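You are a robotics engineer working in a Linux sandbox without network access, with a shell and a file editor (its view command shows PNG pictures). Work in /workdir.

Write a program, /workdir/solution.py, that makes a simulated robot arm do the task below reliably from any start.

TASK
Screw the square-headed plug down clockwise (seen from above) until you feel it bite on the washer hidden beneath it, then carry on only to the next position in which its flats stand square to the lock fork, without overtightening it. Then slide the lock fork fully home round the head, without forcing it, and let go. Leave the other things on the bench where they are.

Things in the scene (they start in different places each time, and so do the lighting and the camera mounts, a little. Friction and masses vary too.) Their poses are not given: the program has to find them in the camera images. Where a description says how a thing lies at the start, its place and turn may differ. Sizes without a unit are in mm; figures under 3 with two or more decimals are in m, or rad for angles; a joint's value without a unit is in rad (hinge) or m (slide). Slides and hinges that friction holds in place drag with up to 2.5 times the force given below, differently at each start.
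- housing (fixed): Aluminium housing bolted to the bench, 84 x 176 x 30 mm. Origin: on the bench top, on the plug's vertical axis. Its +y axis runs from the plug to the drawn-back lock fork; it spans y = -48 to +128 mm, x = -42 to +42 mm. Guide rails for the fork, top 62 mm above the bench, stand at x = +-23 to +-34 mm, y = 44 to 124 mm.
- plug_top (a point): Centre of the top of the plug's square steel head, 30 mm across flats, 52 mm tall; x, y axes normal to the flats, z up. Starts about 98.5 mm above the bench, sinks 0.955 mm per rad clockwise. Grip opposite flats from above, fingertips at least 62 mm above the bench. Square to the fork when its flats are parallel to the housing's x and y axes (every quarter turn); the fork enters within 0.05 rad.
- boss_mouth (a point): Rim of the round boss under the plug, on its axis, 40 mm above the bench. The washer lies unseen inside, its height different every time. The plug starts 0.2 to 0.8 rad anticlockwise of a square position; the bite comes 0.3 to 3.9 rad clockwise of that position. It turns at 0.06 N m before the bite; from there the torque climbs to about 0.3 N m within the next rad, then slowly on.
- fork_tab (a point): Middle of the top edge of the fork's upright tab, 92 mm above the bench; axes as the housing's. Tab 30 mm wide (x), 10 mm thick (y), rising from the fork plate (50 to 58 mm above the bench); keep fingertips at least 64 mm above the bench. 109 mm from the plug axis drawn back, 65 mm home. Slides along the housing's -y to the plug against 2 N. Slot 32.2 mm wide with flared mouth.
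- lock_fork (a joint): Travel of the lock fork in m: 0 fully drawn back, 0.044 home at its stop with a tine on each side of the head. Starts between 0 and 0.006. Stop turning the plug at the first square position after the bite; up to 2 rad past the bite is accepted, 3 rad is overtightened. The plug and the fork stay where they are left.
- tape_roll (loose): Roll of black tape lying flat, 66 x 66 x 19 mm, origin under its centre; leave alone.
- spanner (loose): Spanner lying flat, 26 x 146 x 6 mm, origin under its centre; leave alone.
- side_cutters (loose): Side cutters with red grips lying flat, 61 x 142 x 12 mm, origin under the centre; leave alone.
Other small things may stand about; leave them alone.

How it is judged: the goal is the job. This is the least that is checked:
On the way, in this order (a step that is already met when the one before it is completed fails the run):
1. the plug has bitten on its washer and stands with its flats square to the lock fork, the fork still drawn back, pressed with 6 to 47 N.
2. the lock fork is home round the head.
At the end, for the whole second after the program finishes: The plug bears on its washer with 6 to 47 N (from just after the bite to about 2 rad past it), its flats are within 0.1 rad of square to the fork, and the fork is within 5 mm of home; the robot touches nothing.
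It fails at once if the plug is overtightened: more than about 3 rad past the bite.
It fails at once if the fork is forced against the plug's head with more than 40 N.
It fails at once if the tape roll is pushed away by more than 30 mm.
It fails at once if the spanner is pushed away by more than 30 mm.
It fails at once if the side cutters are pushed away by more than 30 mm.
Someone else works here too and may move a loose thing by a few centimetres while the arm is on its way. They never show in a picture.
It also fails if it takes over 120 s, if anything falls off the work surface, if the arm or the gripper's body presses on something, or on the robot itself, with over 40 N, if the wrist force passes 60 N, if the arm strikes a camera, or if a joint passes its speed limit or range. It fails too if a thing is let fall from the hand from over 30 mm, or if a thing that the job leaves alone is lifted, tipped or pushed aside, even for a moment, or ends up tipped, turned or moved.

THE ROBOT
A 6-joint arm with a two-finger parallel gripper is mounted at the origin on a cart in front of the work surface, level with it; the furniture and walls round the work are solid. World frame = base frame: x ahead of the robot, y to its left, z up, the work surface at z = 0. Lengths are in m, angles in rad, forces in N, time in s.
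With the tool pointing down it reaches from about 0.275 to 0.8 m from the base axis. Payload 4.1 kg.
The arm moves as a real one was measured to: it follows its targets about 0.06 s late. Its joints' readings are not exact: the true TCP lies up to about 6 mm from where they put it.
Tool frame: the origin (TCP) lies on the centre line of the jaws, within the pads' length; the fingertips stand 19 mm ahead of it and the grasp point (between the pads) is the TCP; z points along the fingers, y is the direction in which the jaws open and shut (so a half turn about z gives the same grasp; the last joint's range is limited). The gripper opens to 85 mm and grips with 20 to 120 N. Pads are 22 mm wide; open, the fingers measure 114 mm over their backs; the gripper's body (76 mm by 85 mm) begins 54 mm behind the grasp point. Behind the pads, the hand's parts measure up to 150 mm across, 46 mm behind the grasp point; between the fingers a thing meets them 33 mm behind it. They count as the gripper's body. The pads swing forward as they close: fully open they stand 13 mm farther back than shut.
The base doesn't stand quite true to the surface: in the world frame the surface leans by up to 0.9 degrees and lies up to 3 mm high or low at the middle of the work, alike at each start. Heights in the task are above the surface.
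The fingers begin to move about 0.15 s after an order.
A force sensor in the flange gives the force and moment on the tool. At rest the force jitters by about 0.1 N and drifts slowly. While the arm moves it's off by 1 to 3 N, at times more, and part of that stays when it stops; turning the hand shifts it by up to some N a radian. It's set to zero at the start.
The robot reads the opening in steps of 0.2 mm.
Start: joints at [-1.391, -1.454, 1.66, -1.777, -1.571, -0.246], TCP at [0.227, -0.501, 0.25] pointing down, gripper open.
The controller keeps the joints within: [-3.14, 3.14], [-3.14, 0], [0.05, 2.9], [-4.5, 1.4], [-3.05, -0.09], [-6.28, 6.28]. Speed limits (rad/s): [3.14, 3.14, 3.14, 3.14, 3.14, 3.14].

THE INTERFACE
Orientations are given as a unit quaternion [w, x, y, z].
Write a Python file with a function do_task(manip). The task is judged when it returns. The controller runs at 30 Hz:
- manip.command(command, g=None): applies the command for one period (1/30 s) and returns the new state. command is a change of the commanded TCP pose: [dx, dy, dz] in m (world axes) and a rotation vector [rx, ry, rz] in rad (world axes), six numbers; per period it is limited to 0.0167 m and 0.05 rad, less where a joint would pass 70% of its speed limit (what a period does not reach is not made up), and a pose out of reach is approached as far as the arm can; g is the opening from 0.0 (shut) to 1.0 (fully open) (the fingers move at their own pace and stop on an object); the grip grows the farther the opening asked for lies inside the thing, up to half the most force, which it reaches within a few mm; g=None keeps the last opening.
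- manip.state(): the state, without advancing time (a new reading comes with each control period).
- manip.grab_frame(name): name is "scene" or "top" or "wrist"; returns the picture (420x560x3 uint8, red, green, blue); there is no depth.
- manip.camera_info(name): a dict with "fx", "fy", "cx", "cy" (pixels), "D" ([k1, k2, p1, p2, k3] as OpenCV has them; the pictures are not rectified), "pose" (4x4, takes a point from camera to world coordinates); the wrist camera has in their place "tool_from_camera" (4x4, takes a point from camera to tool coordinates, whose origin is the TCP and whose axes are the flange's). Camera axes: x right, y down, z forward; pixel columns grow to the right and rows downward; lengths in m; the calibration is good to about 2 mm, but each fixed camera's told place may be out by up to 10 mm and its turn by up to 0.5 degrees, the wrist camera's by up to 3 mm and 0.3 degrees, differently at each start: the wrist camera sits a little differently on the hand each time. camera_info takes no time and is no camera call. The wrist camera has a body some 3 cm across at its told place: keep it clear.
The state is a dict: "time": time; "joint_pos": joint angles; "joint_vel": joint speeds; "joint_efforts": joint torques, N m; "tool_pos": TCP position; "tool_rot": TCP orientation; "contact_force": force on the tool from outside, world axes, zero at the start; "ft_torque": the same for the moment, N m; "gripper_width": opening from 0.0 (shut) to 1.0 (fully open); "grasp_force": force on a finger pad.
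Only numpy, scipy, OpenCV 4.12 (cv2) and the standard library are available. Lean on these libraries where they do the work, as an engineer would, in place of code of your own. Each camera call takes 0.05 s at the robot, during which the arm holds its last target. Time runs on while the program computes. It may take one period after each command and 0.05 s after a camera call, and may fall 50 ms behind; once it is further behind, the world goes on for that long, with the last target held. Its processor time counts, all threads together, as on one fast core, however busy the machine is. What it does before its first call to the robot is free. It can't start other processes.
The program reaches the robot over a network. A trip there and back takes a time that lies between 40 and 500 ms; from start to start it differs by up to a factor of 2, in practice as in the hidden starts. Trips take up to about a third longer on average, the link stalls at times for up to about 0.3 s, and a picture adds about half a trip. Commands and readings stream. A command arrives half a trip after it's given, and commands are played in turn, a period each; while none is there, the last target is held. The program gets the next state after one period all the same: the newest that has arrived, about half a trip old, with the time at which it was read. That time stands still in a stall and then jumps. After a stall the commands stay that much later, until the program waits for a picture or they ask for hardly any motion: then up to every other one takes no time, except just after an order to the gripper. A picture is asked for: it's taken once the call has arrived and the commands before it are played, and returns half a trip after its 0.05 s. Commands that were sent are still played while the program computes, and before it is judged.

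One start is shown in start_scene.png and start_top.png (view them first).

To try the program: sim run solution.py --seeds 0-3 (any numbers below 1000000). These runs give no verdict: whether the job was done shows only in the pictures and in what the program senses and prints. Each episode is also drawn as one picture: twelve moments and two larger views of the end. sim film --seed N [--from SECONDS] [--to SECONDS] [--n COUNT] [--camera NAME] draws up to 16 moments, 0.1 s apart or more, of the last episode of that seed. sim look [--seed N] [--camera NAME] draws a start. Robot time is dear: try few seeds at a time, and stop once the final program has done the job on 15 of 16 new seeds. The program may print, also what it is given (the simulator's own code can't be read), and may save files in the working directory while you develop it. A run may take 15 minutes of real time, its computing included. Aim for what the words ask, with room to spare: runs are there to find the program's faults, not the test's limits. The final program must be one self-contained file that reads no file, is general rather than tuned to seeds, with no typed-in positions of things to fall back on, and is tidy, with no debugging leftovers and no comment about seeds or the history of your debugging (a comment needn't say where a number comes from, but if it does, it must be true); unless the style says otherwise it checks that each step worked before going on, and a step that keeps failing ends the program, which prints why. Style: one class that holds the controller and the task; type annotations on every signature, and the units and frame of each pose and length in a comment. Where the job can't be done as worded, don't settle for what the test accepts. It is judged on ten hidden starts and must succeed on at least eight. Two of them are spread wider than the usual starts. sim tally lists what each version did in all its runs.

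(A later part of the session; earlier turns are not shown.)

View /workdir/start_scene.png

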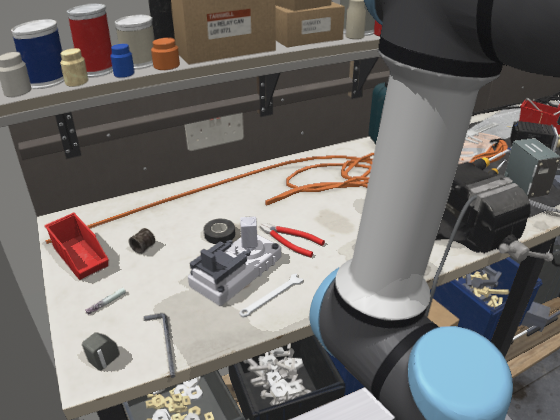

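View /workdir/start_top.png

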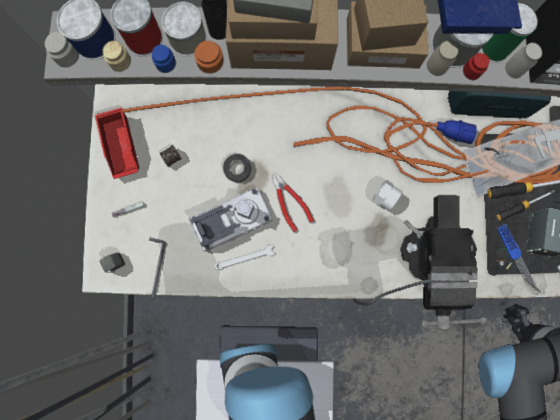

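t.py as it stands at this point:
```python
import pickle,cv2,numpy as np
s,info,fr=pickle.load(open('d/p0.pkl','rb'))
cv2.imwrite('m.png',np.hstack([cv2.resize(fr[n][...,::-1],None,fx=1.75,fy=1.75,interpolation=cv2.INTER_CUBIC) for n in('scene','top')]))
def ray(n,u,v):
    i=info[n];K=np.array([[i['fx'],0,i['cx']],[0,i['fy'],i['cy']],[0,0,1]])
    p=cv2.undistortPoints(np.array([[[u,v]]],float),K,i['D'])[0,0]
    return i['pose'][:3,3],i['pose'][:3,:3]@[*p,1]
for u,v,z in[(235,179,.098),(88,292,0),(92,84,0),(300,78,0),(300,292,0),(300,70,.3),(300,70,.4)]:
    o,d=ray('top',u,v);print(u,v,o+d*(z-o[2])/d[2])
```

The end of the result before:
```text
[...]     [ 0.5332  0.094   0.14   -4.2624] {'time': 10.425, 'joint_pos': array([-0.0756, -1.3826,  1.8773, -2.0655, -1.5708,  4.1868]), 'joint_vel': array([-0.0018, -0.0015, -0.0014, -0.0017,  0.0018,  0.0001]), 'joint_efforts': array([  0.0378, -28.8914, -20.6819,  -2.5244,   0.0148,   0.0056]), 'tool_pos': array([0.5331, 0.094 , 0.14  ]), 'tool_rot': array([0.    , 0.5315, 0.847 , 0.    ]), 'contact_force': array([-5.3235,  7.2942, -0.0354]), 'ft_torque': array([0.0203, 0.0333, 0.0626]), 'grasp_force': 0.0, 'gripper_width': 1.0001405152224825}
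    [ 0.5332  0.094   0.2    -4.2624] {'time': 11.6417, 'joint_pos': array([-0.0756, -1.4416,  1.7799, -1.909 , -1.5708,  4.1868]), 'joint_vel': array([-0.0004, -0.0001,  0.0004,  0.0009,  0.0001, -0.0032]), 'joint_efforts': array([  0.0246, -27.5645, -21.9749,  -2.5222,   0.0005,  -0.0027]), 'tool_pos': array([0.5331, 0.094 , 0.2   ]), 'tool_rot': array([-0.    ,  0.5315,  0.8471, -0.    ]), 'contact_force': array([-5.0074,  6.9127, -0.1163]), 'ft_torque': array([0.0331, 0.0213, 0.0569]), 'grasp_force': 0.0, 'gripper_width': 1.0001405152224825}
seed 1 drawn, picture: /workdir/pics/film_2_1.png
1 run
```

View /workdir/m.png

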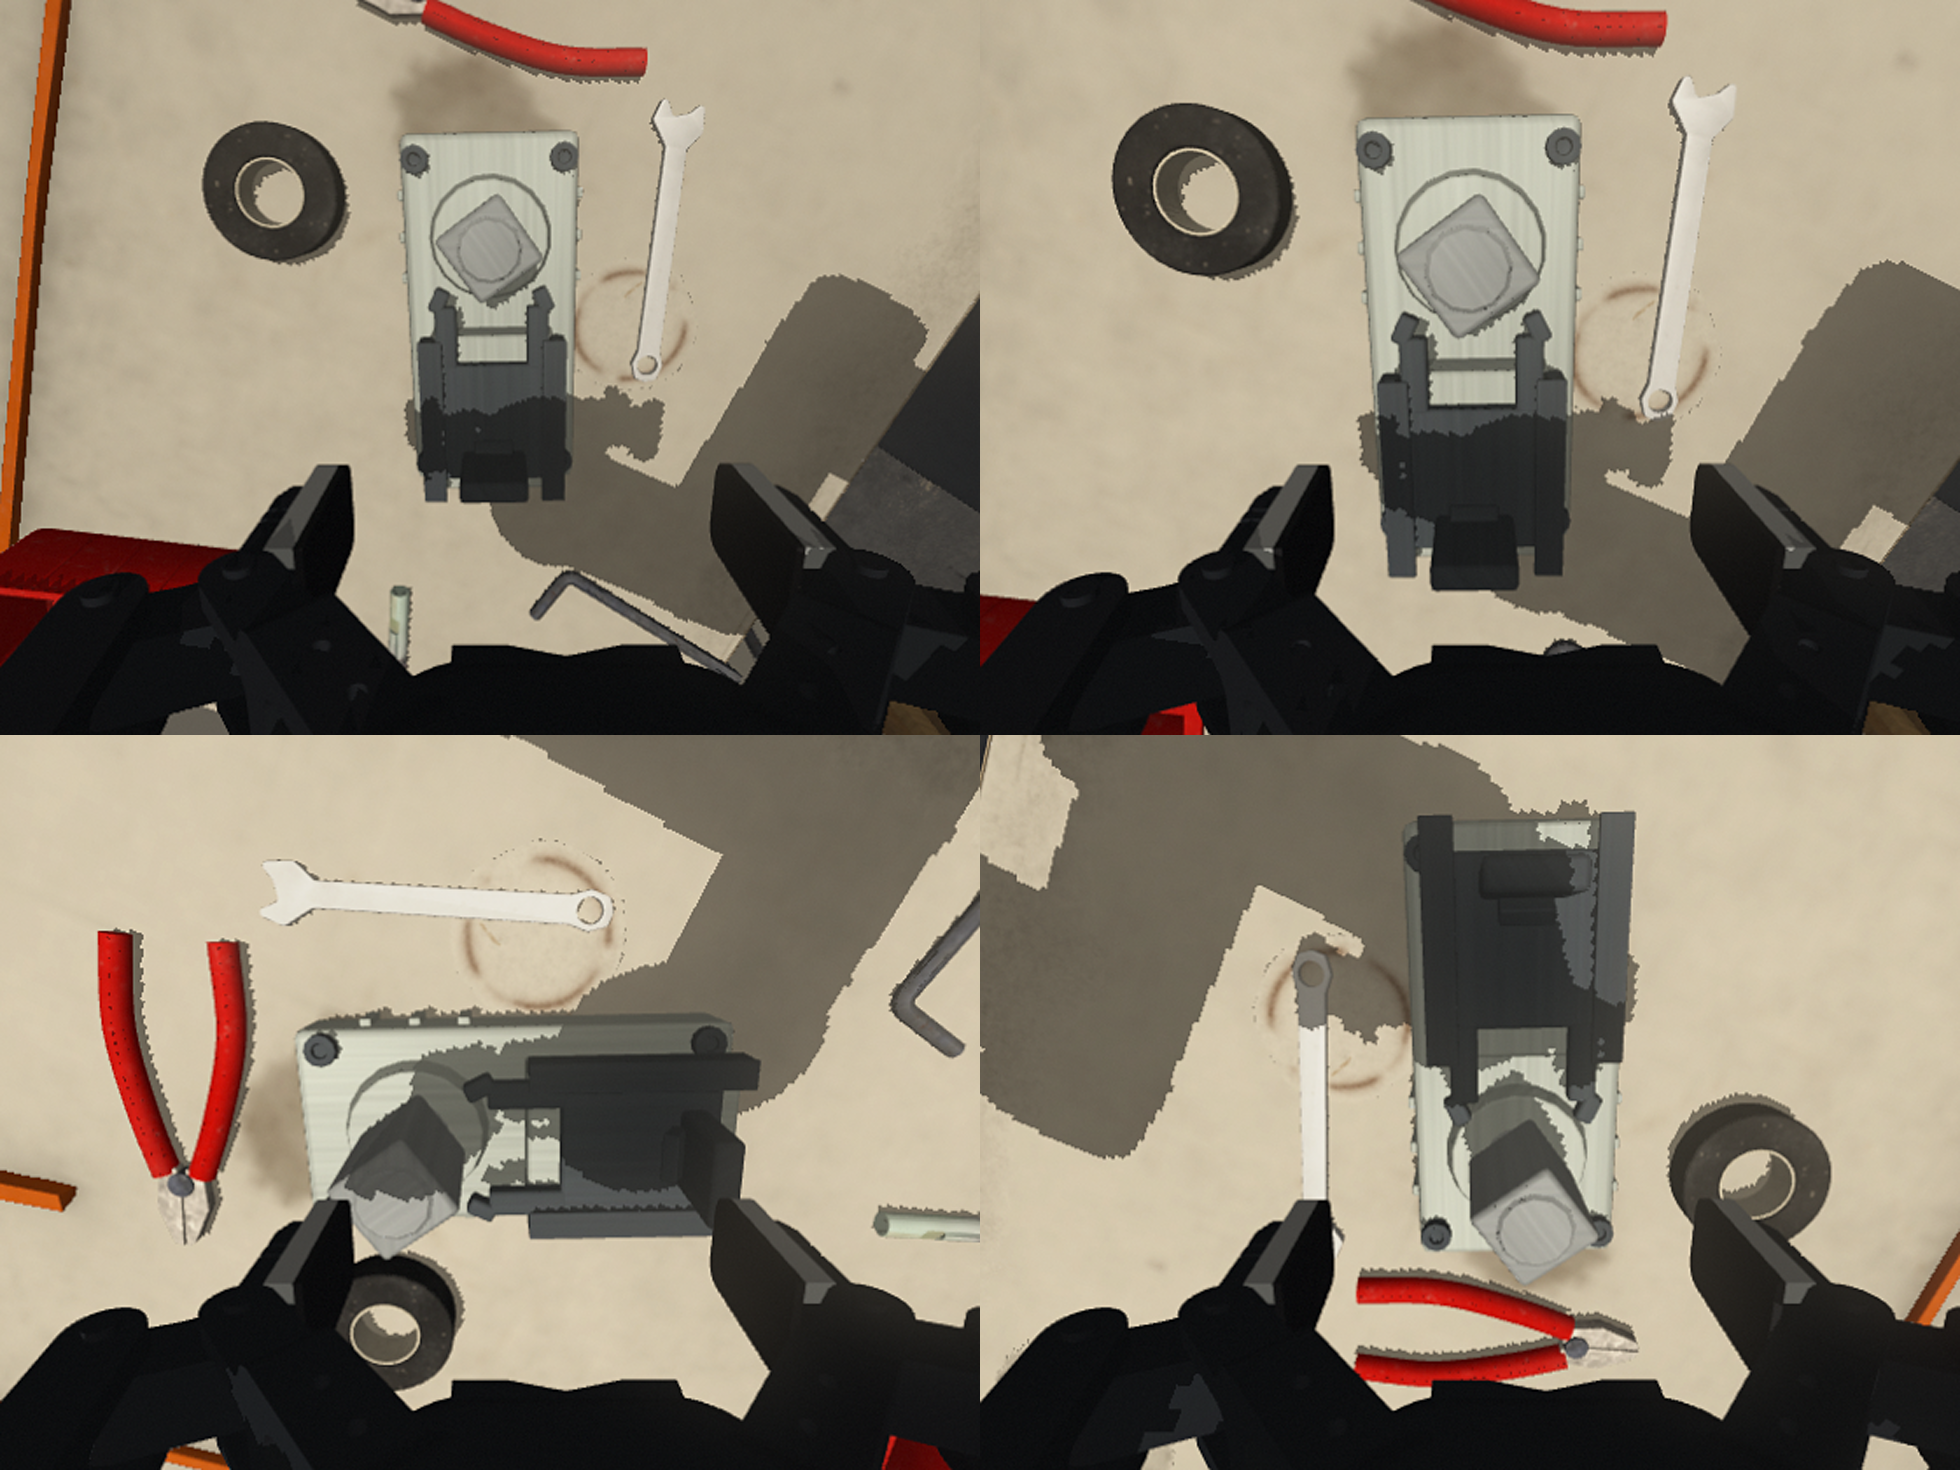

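```bash
cd /workdir; python3 -c "import matplotlib; print(matplotlib.__version__)"; cat > plot.py <<'E'
import cv2,numpy as np
def plot(panels,fn='m.png',W=1500,H=230):
    out=[]
    for name,x,Y in panels:
        Y=np.asarray(Y,float).reshape(len(x),-1);x=np.asarray(x,float)
        im=np.full((H,W,3),255,np.uint8);lo,hi=np.nanmin(Y),np.nanmax(Y)+1e-9
        X=lambda a:70+(a-x.min())/(np.ptp(x)+1e-9)*(W-90);V=lambda a:H-20-(a-lo)/(hi-lo)*(H-35)
        for a in np.linspace(lo,hi,5):
            cv2.line(im,(70,int(V(a))),(W,int(V(a))),(225,)*3);cv2.putText(im,f'{a:.3g}',(2,int(V(a))+4),0,.45,(0,0,0))
        for a in np.linspace(x.min(),x.max(),13):
            cv2.line(im,(int(X(a)),0),(int(X(a)),H-20),(225,)*3);cv2.putText(im,f'{a:.2f}',(int(X(a))-20,H-4),0,.45,(0,0,0))
        for y,c in zip(Y.T,[(0,0,220),(0,160,0),(220,0,0),(0,0,0),(200,0,200),(0,180,220),(200,200,0),(120,120,120)]):
            cv2.polylines(im,[np.c_[X(x),V(y)].astype(np.int32)],False,c,1,cv2.LINE_AA)
        cv2.putText(im,name,(80,14),0,.5,(0,0,0));out.append(im)
    cv2.imwrite(fn,np.vstack(out))
E
python3 -c "
import pickle,numpy as np;from plot import plot
i,v,l=pickle.load(open('d/p1.pkl','rb'))
t=[s['time'] for s in l]
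plot([(k,t,[s[k] for s in l]) for k in('joint_pos','joint_vel','contact_force','ft_torque')]+[('e6',t,[s['joint_efforts'][5] for s in l])])"
```

View /workdir/m.png

```text
Traceback (most recent call last):
  File "<string>", line 1, in <module>
    import matplotlib; print(matplotlib.__version__)
    ^^^^^^^^^^^^^^^^^
ModuleNotFoundError: No module named 'matplotlib'
```

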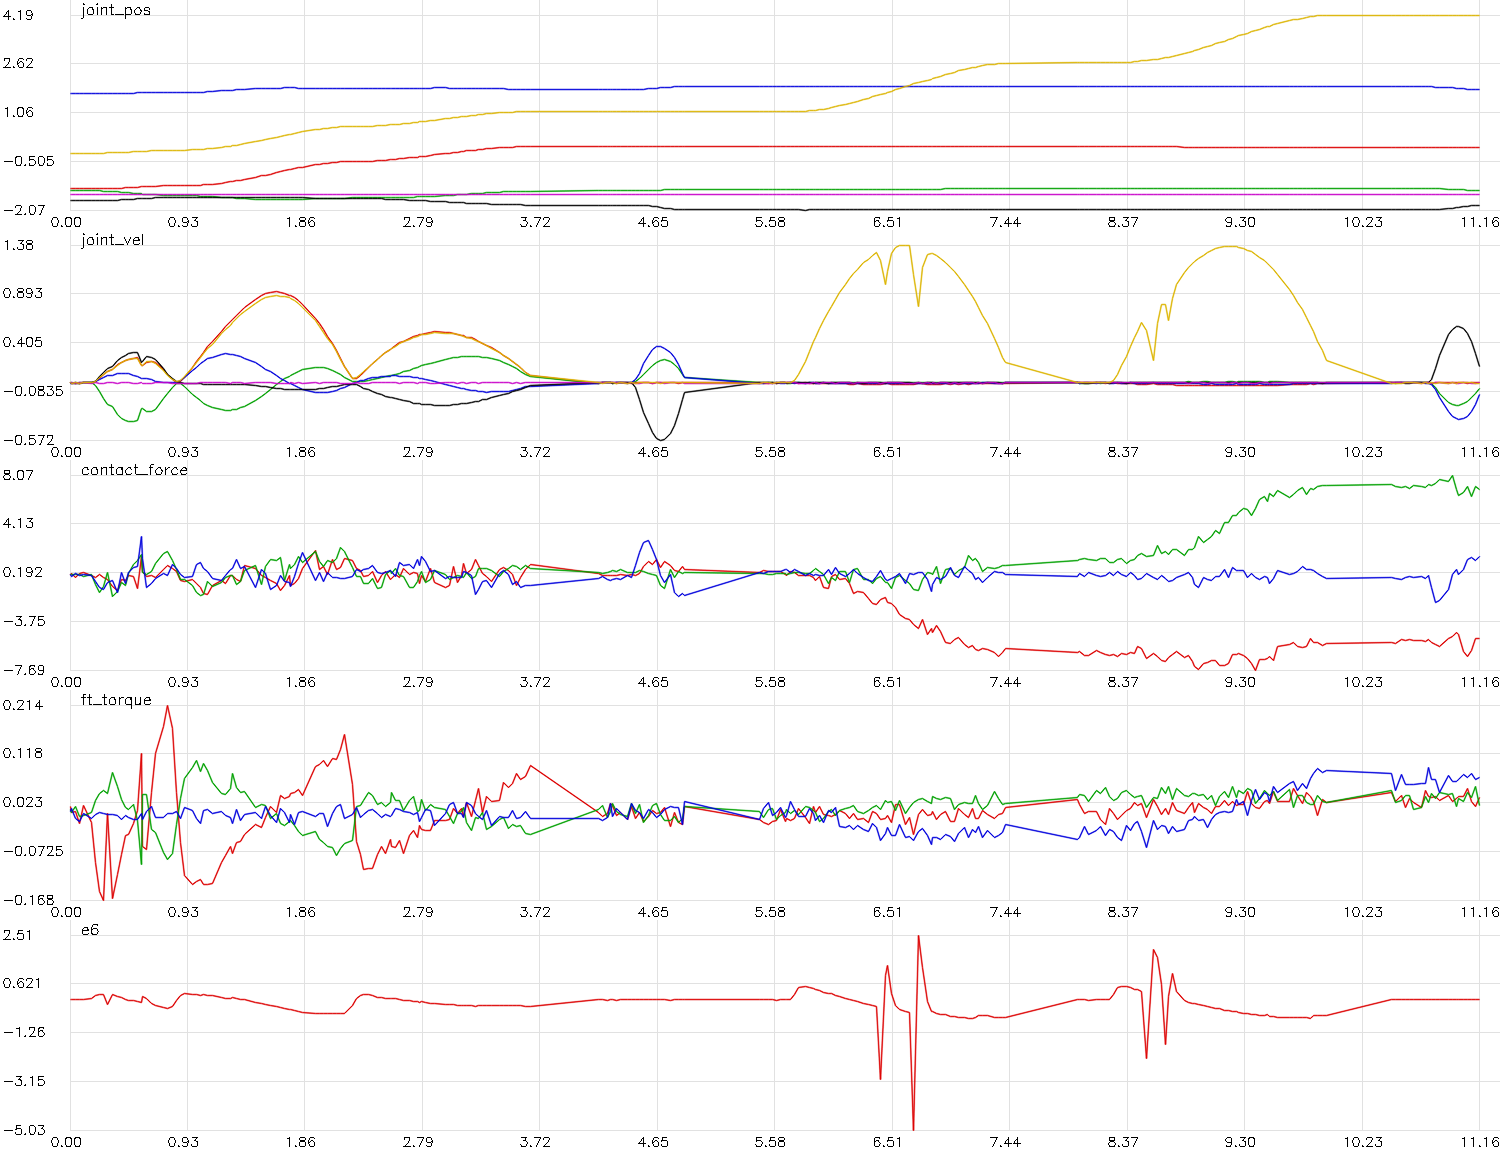

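```bash
cd /workdir; cat > t.py <<'E'
import pickle,cv2,numpy as np
from scipy.spatial.transform import Rotation as R
info,views,l=pickle.load(open('d/p1.pkl','rb'))
i=info['wrist'];K=np.array([[i['fx'],0,i['cx']],[0,i['fy'],i['cy']],[0,0,1]])
def ortho(k,z):
    f,s=views[k];T=np.eye(4);T[:3,:3]=R.from_quat(np.roll(s['tool_rot'],-1)).as_matrix();T[:3,3]=s['tool_pos']
    H=np.eye(4);H[:3,:3]=R.from_euler('z',.47).as_matrix();H[:3,3]=[.526,.078,0]
    C=np.linalg.inv(T@i['tool_from_camera'])@H
    x,y=np.meshgrid(np.arange(-55,55,1/6),np.arange(140,-60,-1/6))
    P=np.stack([x,y,z+0*x],-1).reshape(-1,3)/1000@C[:3,:3].T+C[:3,3]
    n=P[:,:2]/P[:,2:];n*=1+i['D'][0]*(n**2).sum(1,keepdims=True)
    uv=(n*i['fx']+[i['cx'],i['cy']]).reshape(*x.shape,2).astype(np.float32)
    o=cv2.remap(f[...,::-1],uv,None,cv2.INTER_CUBIC);o=(255*(o/255)**.6).astype(np.uint8)
    for a in range(-50,51,10):
        for b in range(-50,140,10): cv2.circle(o,((a+55)*6,(140-b)*6),3 if a==0 and b%50==0 else 1,(0,0,255),-1)
    return o
cv2.imwrite('m.png',np.hstack([ortho(1,32),ortho(1,59),ortho(1,98.5)]))
E
python3 t.py
```

View /workdir/m.png

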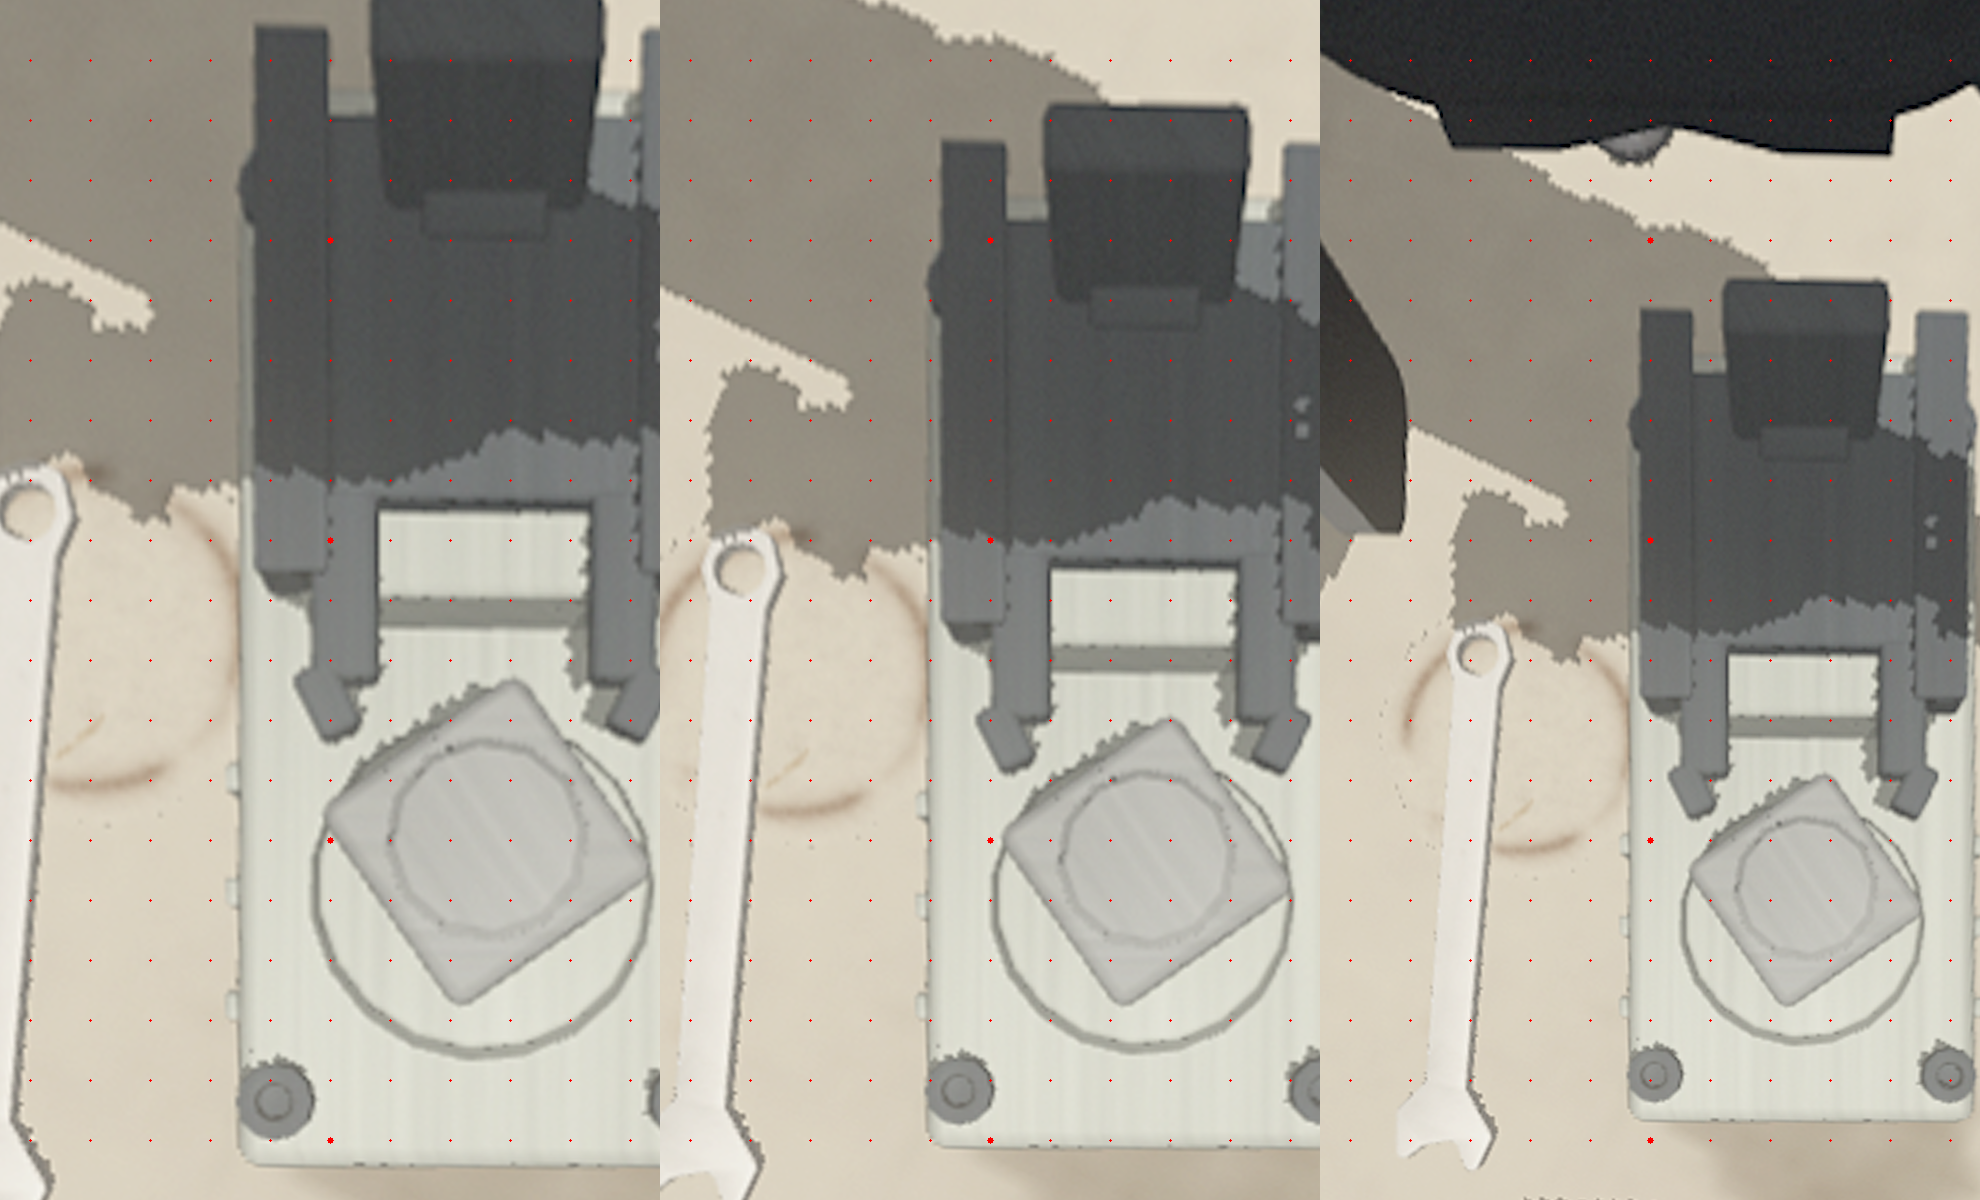

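```bash
cd /workdir; cat > solution.py <<'E'
"""Screw the plug down to the first square position past its bite, then lock it with the fork.

Units are m, rad, s, N and N m unless a comment says otherwise. Frames:
  world    the robot's base, as the joint readings put it
  housing  on the bench under the plug; +y towards the drawn-back fork, +z up
  tool     at the TCP; +z along the fingers, y across the jaws, the wrist camera on the +x side
A "pose" is [x, y, z, lean about x, lean about y, yaw] in the world frame, its yaw not wrapped.
A "fixture" is the housing's pose followed by the entries HEAD, SINK, TRAVEL and MOUNT below.
"""
from __future__ import annotations

from itertools import combinations, product
from typing import Any

import cv2
import numpy as np
from scipy.ndimage import map_coordinates
from scipy.optimize import least_squares
from scipy.spatial.transform import Rotation

Array = np.ndarray
View = tuple[Array, Array]  # wrist picture (log brightness), 4x4 world from tool
Edges = tuple[Array, Array, Array]  # points (m) and unit tangents in their part's frame, parts

RATE = 30.0  # control periods per s
QUARTER = np.pi / 2
DOWN = np.diag([1.0, -1.0, -1.0, 1.0])  # turns an upright frame into a tool pointing down

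YAW = 5
HEAD = 6  # angle of the head's flats, anticlockwise in the housing frame
SINK = 7  # depth of the head below its nominal starting height
TRAVEL = 8  # the fork's travel along the housing's -y
MOUNT = slice(9, 15)  # error of the wrist camera's told mount, as a pose in the camera frame

# Rigid parts, and boxes as (part, dark, x range, y range, z range): mm in the housing frame, with
# the head square and the fork drawn back. Sizes not given in the task were read from pictures.
BODY, FORK, PLUG = range(3)
BOXES = (
    (BODY, False, (-42, 42), (-48, 128), (0, 30)),
    (FORK, True, (-25, 25), (60, 117), (50, 58)),  # plate
    (FORK, True, (-25, -16.1), (34, 60), (50, 58)),  # tines
    (FORK, True, (16.1, 25), (34, 60), (50, 58)),
    (BODY, True, (-34, -23), (44, 124), (30, 62)),  # rails
    (BODY, True, (23, 34), (44, 124), (30, 62)),
    (FORK, True, (-15, 15), (104, 114), (58, 92)),  # tab
    (PLUG, False, (-15, 15), (-15, 15), (46.5, 98.5)),  # head
)
# Parts of the open hand that block the wrist camera's view: mm in the tool frame.
HAND_BOXES = (
    ((-14, 14), (39, 65), (-45, 9)),
    ((-14, 14), (-65, -39), (-45, 9)),
    ((-21, 21), (25, 75), (-90, -42)),
    ((-21, 21), (-75, -25), (-90, -42)),
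    ((-39, 39), (-45, 45), (-110, -86)),
)


class StepFailed(Exception):
    """A step of the task did not work; the message says why."""


class PlugLocker:
    """Finds the fixture, tightens the plug by feel and slides the lock fork home."""

    def __init__(self, manip: Any) -> None:
        self.manip = manip
        self.wrist = manip.camera_info("wrist")
        self.fixture = np.zeros(15)

    # ---------------------------------------------------------------- geometry

    @staticmethod
    def matrix(pose: Array) -> Array:
        """4x4 transform of a pose."""
        out = np.eye(4)
        out[:3, :3] = (Rotation.from_rotvec([pose[3], pose[4], 0.0])
                       * Rotation.from_rotvec([0.0, 0.0, pose[YAW]])).as_matrix()
        out[:3, 3] = pose[:3]
        return out

    @staticmethod
    def apply(transform: Array, points: Array) -> Array:
        """Points (m) taken through one 4x4 transform, or through one each."""
        return np.einsum("...ij,...j->...i", transform[..., :3, :3], points) + transform[..., :3, 3]

    @staticmethod
    def wrap(angle: float, period: float) -> float:
        """The angle's distance from the nearest multiple of the period."""
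        return (angle + period / 2) % period - period / 2

    def part_frames(self, fixture: Array) -> Array:
        """World from part, 4x4, for BODY, FORK and PLUG."""
        housing = self.matrix(fixture)
        fork = self.matrix(np.array([0, -fixture[TRAVEL], 0, 0, 0, 0]))
        plug = self.matrix(np.array([0, 0, -fixture[SINK], 0, 0, fixture[HEAD]]))
        return np.stack([housing, housing @ fork, housing @ plug])

    def camera_frame(self, fixture: Array, tool: Array) -> Array:
        """World from wrist camera, given world from tool (both 4x4)."""
        return tool @ self.wrist["tool_from_camera"] @ self.matrix(fixture[MOUNT])

    def project(self, info: dict, camera: Array, points: Array) -> Array:
        """Pixels (column, row) of world points (m); camera is world from camera."""
        lens = np.array([[info["fx"], 0, info["cx"]], [0, info["fy"], info["cy"]], [0, 0, 1]])
        local = self.apply(np.linalg.inv(camera), points)
        return cv2.projectPoints(local, np.zeros(3), np.zeros(3), lens, np.asarray(info["D"]))[0][:, 0]

    @staticmethod
    def ray_entry(eye: Array, points: Array, box: Array) -> Array:
        """Where rays enter a 3x2 box, all in one frame: 0 at the eye, 1 at the point, inf if never."""
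        cuts = (box - eye[:, None]) / (points - eye + 1e-12)[:, :, None]
        enter, leave = cuts.min(axis=2).max(axis=1), cuts.max(axis=2).min(axis=1)
        return np.where((enter < leave) & (leave > 0), enter, np.inf)

    # ------------------------------------------------------------------ vision

    @staticmethod
    def brightness(picture: Array) -> Array:
        """Log brightness, in which an edge is as strong in shadow as in light."""
        return np.log(cv2.cvtColor(picture, cv2.COLOR_RGB2GRAY).astype(np.float32) + 12.0)

    def match_plan(self, image: Array, info: dict, camera: Array, centre: Array, reach: float,
                   cell: float, yaws: Array) -> tuple[float, Array]:
        """Best correlation of the fixture's plan view with an image, and the housing's pose there.

        The image is rectified in cells (m) out to reach (m) either side of centre (world x, y).
        """
        axis = np.arange(-reach, reach, cell)
        xs, ys = np.meshgrid(centre[0] + axis, centre[1] + axis)
        plane = np.stack([xs, ys, np.full_like(xs, 0.055)], axis=-1)  # at the fork plate's height
        pixels = self.project(info, camera, plane.reshape(-1, 3)).reshape(*xs.shape, 2)
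        plan = cv2.remap(image, pixels.astype(np.float32), None, cv2.INTER_LINEAR,
                         borderMode=cv2.BORDER_REPLICATE)
        middle = 0.04  # housing y of the template's centre
        half = round(0.105 / cell)
        us, vs = np.meshgrid(*[np.arange(-half, half + 1) * cell] * 2)
        best = (-1.0, np.zeros(6))
        for yaw in yaws:
            cos, sin = np.cos(yaw), np.sin(yaw)
            x_mm, y_mm = 1e3 * (cos * us + sin * vs), 1e3 * (cos * vs - sin * us + middle)
            template = np.ones(us.shape, np.float32)
            for part, dark, (x0, x1), (y0, y1), _ in BOXES:
                inside = (x_mm > x0) & (x_mm < x1) & (y_mm > y0) & (y_mm < y1)
                template[inside] = 0.0 if dark else 0.7 if part == PLUG else 0.85
            template = cv2.GaussianBlur(template, (0, 0), 0.7)
            _, score, _, (col, row) = cv2.minMaxLoc(cv2.matchTemplate(plan, template, cv2.TM_CCOEFF_NORMED))
            if score > best[0]:
                x, y, _ = plane[row + half, col + half]
                best = (score, np.array([x + middle * sin, y - middle * cos, 0, 0, 0, yaw]))
        return best

    def outline(self, fixture: Array, tool: Array) -> Edges:
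        """Samples of the dark parts' and the head's outlines that the wrist camera can see."""
        frames = self.part_frames(fixture)
        eye = self.camera_frame(fixture, tool)[:3, 3]
        rows = []
        for part, dark, *ranges in BOXES:
            if not dark and part != PLUG:
                continue
            box = np.array(ranges) / 1e3
            local_eye = self.apply(np.linalg.inv(frames[part]), eye)
            facing = np.stack([local_eye < box[:, 0], local_eye > box[:, 1]], axis=1)
            for (a, b), (side_a, side_b) in product(combinations(range(3), 2), product((0, 1), repeat=2)):
                if facing[a, side_a] == facing[b, side_b]:
                    continue
                along = 3 - a - b
                for place in np.arange(box[along, 0] + 0.003, box[along, 1] - 0.0025, 0.003):
                    point, tangent, outward = np.zeros((3, 3))
                    point[[a, b, along]] = box[a, side_a], box[b, side_b], place
                    tangent[along] = 1.0
                    outward[[a, b]] = 2 * side_a - 1, 2 * side_b - 1
                    rows.append((point, tangent, point + 0.002 * outward, part))
        points, tangents, beside, parts = map(np.array, zip(*rows))
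        beside = self.apply(frames[parts], beside)
        seen = np.ones(len(points), bool)
        for part, dark, *ranges in BOXES:
            local = np.linalg.inv(frames[part])
            entry = self.ray_entry(self.apply(local, eye), self.apply(local, beside), np.array(ranges) / 1e3)
            seen &= np.where(dark & (parts != PLUG), np.isinf(entry), entry > 1)  # no dark on dark
        local = np.linalg.inv(tool)
        for ranges in HAND_BOXES:
            seen &= self.ray_entry(self.apply(local, eye), self.apply(local, beside), np.array(ranges) / 1e3) > 1
        return points[seen], tangents[seen], parts[seen]

    def pixels(self, fixture: Array, tool: Array, points: Array, parts: Array) -> Array:
        """Wrist camera pixels of points (m) given in their parts' frames."""
        world = self.apply(self.part_frames(fixture)[parts], points)
        return self.project(self.wrist, self.camera_frame(fixture, tool), world)

    def find_edges(self, fixture: Array, view: View, edges: Edges, reach: float) -> tuple[Array, Array, Array]:
        """Pixel, image normal and strength of the best edge within reach (pixels) of each sample."""
        (image, tool), (points, tangents, parts) = view, edges
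        start = self.pixels(fixture, tool, points, parts)
        along = self.pixels(fixture, tool, points + 0.001 * tangents, parts) - start
        along /= np.linalg.norm(along, axis=1, keepdims=True) + 1e-9
        normal = along[:, ::-1] * [1, -1]
        offsets = np.arange(-reach - 1, reach + 1.01, 0.25)
        grid = (start[:, None, None] + offsets[:, None, None] * normal[:, None, None]
                + np.arange(-3, 4)[:, None] * along[:, None, None])
        profile = map_coordinates(image, [grid[..., 1], grid[..., 0]], order=1, cval=np.nan).mean(axis=2)
        step = np.nan_to_num(np.abs(profile[:, 8:] - profile[:, :-8] + profile[:, 6:-2] - profile[:, 2:-6]))
        offsets = offsets[4:-4]
        best = np.argmax(step * np.exp(-0.5 * (offsets / (reach + 2)) ** 2), axis=1)
        return start + offsets[best, None] * normal, normal, step[np.arange(len(best)), best]

    def scan(self, views: list[View], entry: int, values: Array, part: int) -> None:
        """Set one entry of the fixture to the value that puts a part's outline on the most edges."""
        scores = []
        for value in values:
            self.fixture[entry] = value
            strengths = []
            for view in views:
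                edges = self.outline(self.fixture, view[1])
                strengths.extend(self.find_edges(self.fixture, view, edges, 1.5)[2][edges[2] == part])
            scores.append(np.minimum(strengths, 0.4).sum() / (len(strengths) + 1))
        self.fixture[entry] = values[np.argmax(scores)]

    def refine(self, views: list[View], slack: Array, reaches: tuple[float, ...],
               used: tuple[int, ...] = (BODY, FORK, PLUG)) -> Array:
        """Fit the fixture to the views' edges, once for each reach (pixels).

        slack is how far each entry may be wrong, in its own unit. Returns, for each part used,
        the share of its outline that ends up on an edge.
        """
        prior = self.fixture.copy()
        shift = np.zeros(len(prior))

        def misses(shift: Array) -> Array:
            """Distances (pixels) from the outline to the matched edges."""
            fixture = prior + shift * slack
            return np.concatenate([((self.pixels(fixture, tool, points, parts) - found) * normal).sum(axis=1)
                                   for tool, points, parts, found, normal in matches])

        def cost(shift: Array, scale: float) -> Array:
            """Cauchy loss on the misses, with a scale in pixels, and a plain one on the shift."""
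            miss = misses(shift)
            return np.r_[np.sign(miss) * scale * np.sqrt(np.log1p((miss / scale) ** 2)), shift]

        for reach in reaches:
            matches, sampled = [], []
            for view in views:
                points, _, parts = edges = self.outline(self.fixture, view[1])
                found, normal, strength = self.find_edges(self.fixture, view, edges, reach)
                keep = (strength > 0.08) & np.isin(parts, used)
                if keep.sum() < 10:
                    raise StepFailed("the fixture does not show in the wrist camera")
                matches.append((view[1], points[keep], parts[keep], found[keep], normal[keep]))
                sampled.extend(parts)
            shift = least_squares(cost, shift, args=(reach / 3,), max_nfev=6).x
            self.fixture = prior + shift * slack
        fitted = np.concatenate([match[2] for match in matches])[np.abs(misses(shift)) < 1.2]
        return np.array([np.sum(fitted == part) / max(sampled.count(part), 1) for part in used])
E
cat > viz.py <<'E'
import cv2,numpy as np
from scipy.spatial.transform import Rotation as R
def T(s):
    t=np.eye(4);t[:3,:3]=R.from_quat(np.roll(s['tool_rot'],-1)).as_matrix();t[:3,3]=s['tool_pos'];return t
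def draw(p,views,fn='m.png',S=3,fx=None):
    out=[]
    for k,v in enumerate(views):
        F=p.fixture if fx is None else fx[k]
        im=cv2.resize(np.clip((v[0]-3)*98,0,255).astype(np.uint8),None,fx=S,fy=S,interpolation=cv2.INTER_CUBIC);im=cv2.cvtColor(im,8)
        e=p.outline(F,v[1]);px=p.pixels(F,v[1],e[0],e[2]);f,n,s=p.find_edges(F,v,e,2)
        for a,b,c in zip(px,f,s):
            if c>.08: cv2.circle(im,tuple(np.round((b+.5)*S-.5).astype(int)),2,(0,255,0),-1)
            cv2.circle(im,tuple(np.round((a+.5)*S-.5).astype(int)),1,(0,0,255),-1)
        c=(px.max(0)+px.min(0))/2*S
        out.append(cv2.getRectSubPix(im,(300*S,300*S),(round(c[0])+.5,round(c[1])+.5)))
    if len(out)%2: out.append(out[0]*0)
    cv2.imwrite(fn,np.vstack([np.hstack(out[i:i+2]) for i in range(0,len(out),2)]))
E
cat > t.py <<'E'
import pickle,cv2,numpy as np,time
from solution import *;from viz import *
np.set_printoptions(precision=4,suppress=True,linewidth=170)
info,vs,l=pickle.load(open('d/p1.pkl','rb'))
class M:
    def camera_info(s,n):return info[n]
p=PlugLocker(M())
for f in ['start_top.png']+[f'pics/look_{i}.png' for i in (6,5,4,3,2,1)]:
    t=time.process_time()
    r=p.match_plan(p.brightness(cv2.imread(f)[...,::-1].copy()),info['top'],info['top']['pose'],np.array([.5,0]),.42,.003,np.arange(-np.pi,np.pi,.08));print(r,time.process_time()-t)
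views=[(p.brightness(f),T(s)) for f,s in vs]
p.fixture[:6]=r[1]
r=p.match_plan(views[0][0],p.wrist,p.camera_frame(p.fixture,views[0][1]),p.apply(p.matrix(r[1]),np.array([0,.04,0])),.135,.0015,r[1][5]+np.arange(-.2,.2,.02));print(r)
p.fixture[:6]=r[1];p.fixture[TRAVEL]=.003
slack=np.array([.01,.01,.01,.01,.01,.1,.2,.001,.005,.002,.002,.002,.003,.003,.003])
t=time.process_time()
print(p.refine(views,slack,(10,6,3),(BODY,FORK)),p.fixture,time.process_time()-t)
p.scan(views,HEAD,np.arange(0,QUARTER,.05),PLUG);print(p.fixture[HEAD],time.process_time()-t)
print(p.refine(views,slack,(3,2,2)),p.fixture,time.process_time()-t)
draw(p,views[:4])
E
OMP_NUM_THREADS=1 python3 t.py
```

View /workdir/m.png

```text
(0.7261037230491638, array([ 0.3574,  0.1123,  0.    ,  0.    ,  0.    , -1.2216])) 0.637362288
(0.7660951614379883, array([0.5529, 0.2347, 0.    , 0.    , 0.    , 3.0184])) 0.492941718
(0.8234363198280334, array([0.5801, 0.2132, 0.    , 0.    , 0.    , 2.9384])) 0.4639957840000002
(0.7465142011642456, array([ 0.398 ,  0.1644,  0.    ,  0.    ,  0.    , -2.0216])) 0.4400939450000001
(0.7777522206306458, array([ 0.4338,  0.2439,  0.    ,  0.    ,  0.    , -3.0616])) 0.44622433799999994
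(0.7565335631370544, array([ 0.425 ,  0.1134,  0.    ,  0.    ,  0.    , -2.0216])) 0.45683983400000017
(0.7702465057373047, array([ 0.4635,  0.2395,  0.    ,  0.    ,  0.    , -2.6616])) 0.4569065220000006
(0.18655070662498474, array([ 0.4725,  0.2056,  0.    ,  0.    ,  0.    , -2.4816]))
[0.4387 0.4286] [ 0.4815  0.2161 -0.0062  0.0046 -0.0269 -2.6436  0.     -0.      0.0011  0.0014 -0.0031 -0.0011  0.0037  0.0027 -0.0003] 1.6230327649999996
0.65 5.423859716999999
[0.5665 0.4402 0.0976] [ 0.4838  0.2163 -0.0052  0.0064 -0.0525 -2.6584  0.7109 -0.0002  0.001   0.0017 -0.0026 -0.0009  0.0057  0.002  -0.0007] 6.787156003
```

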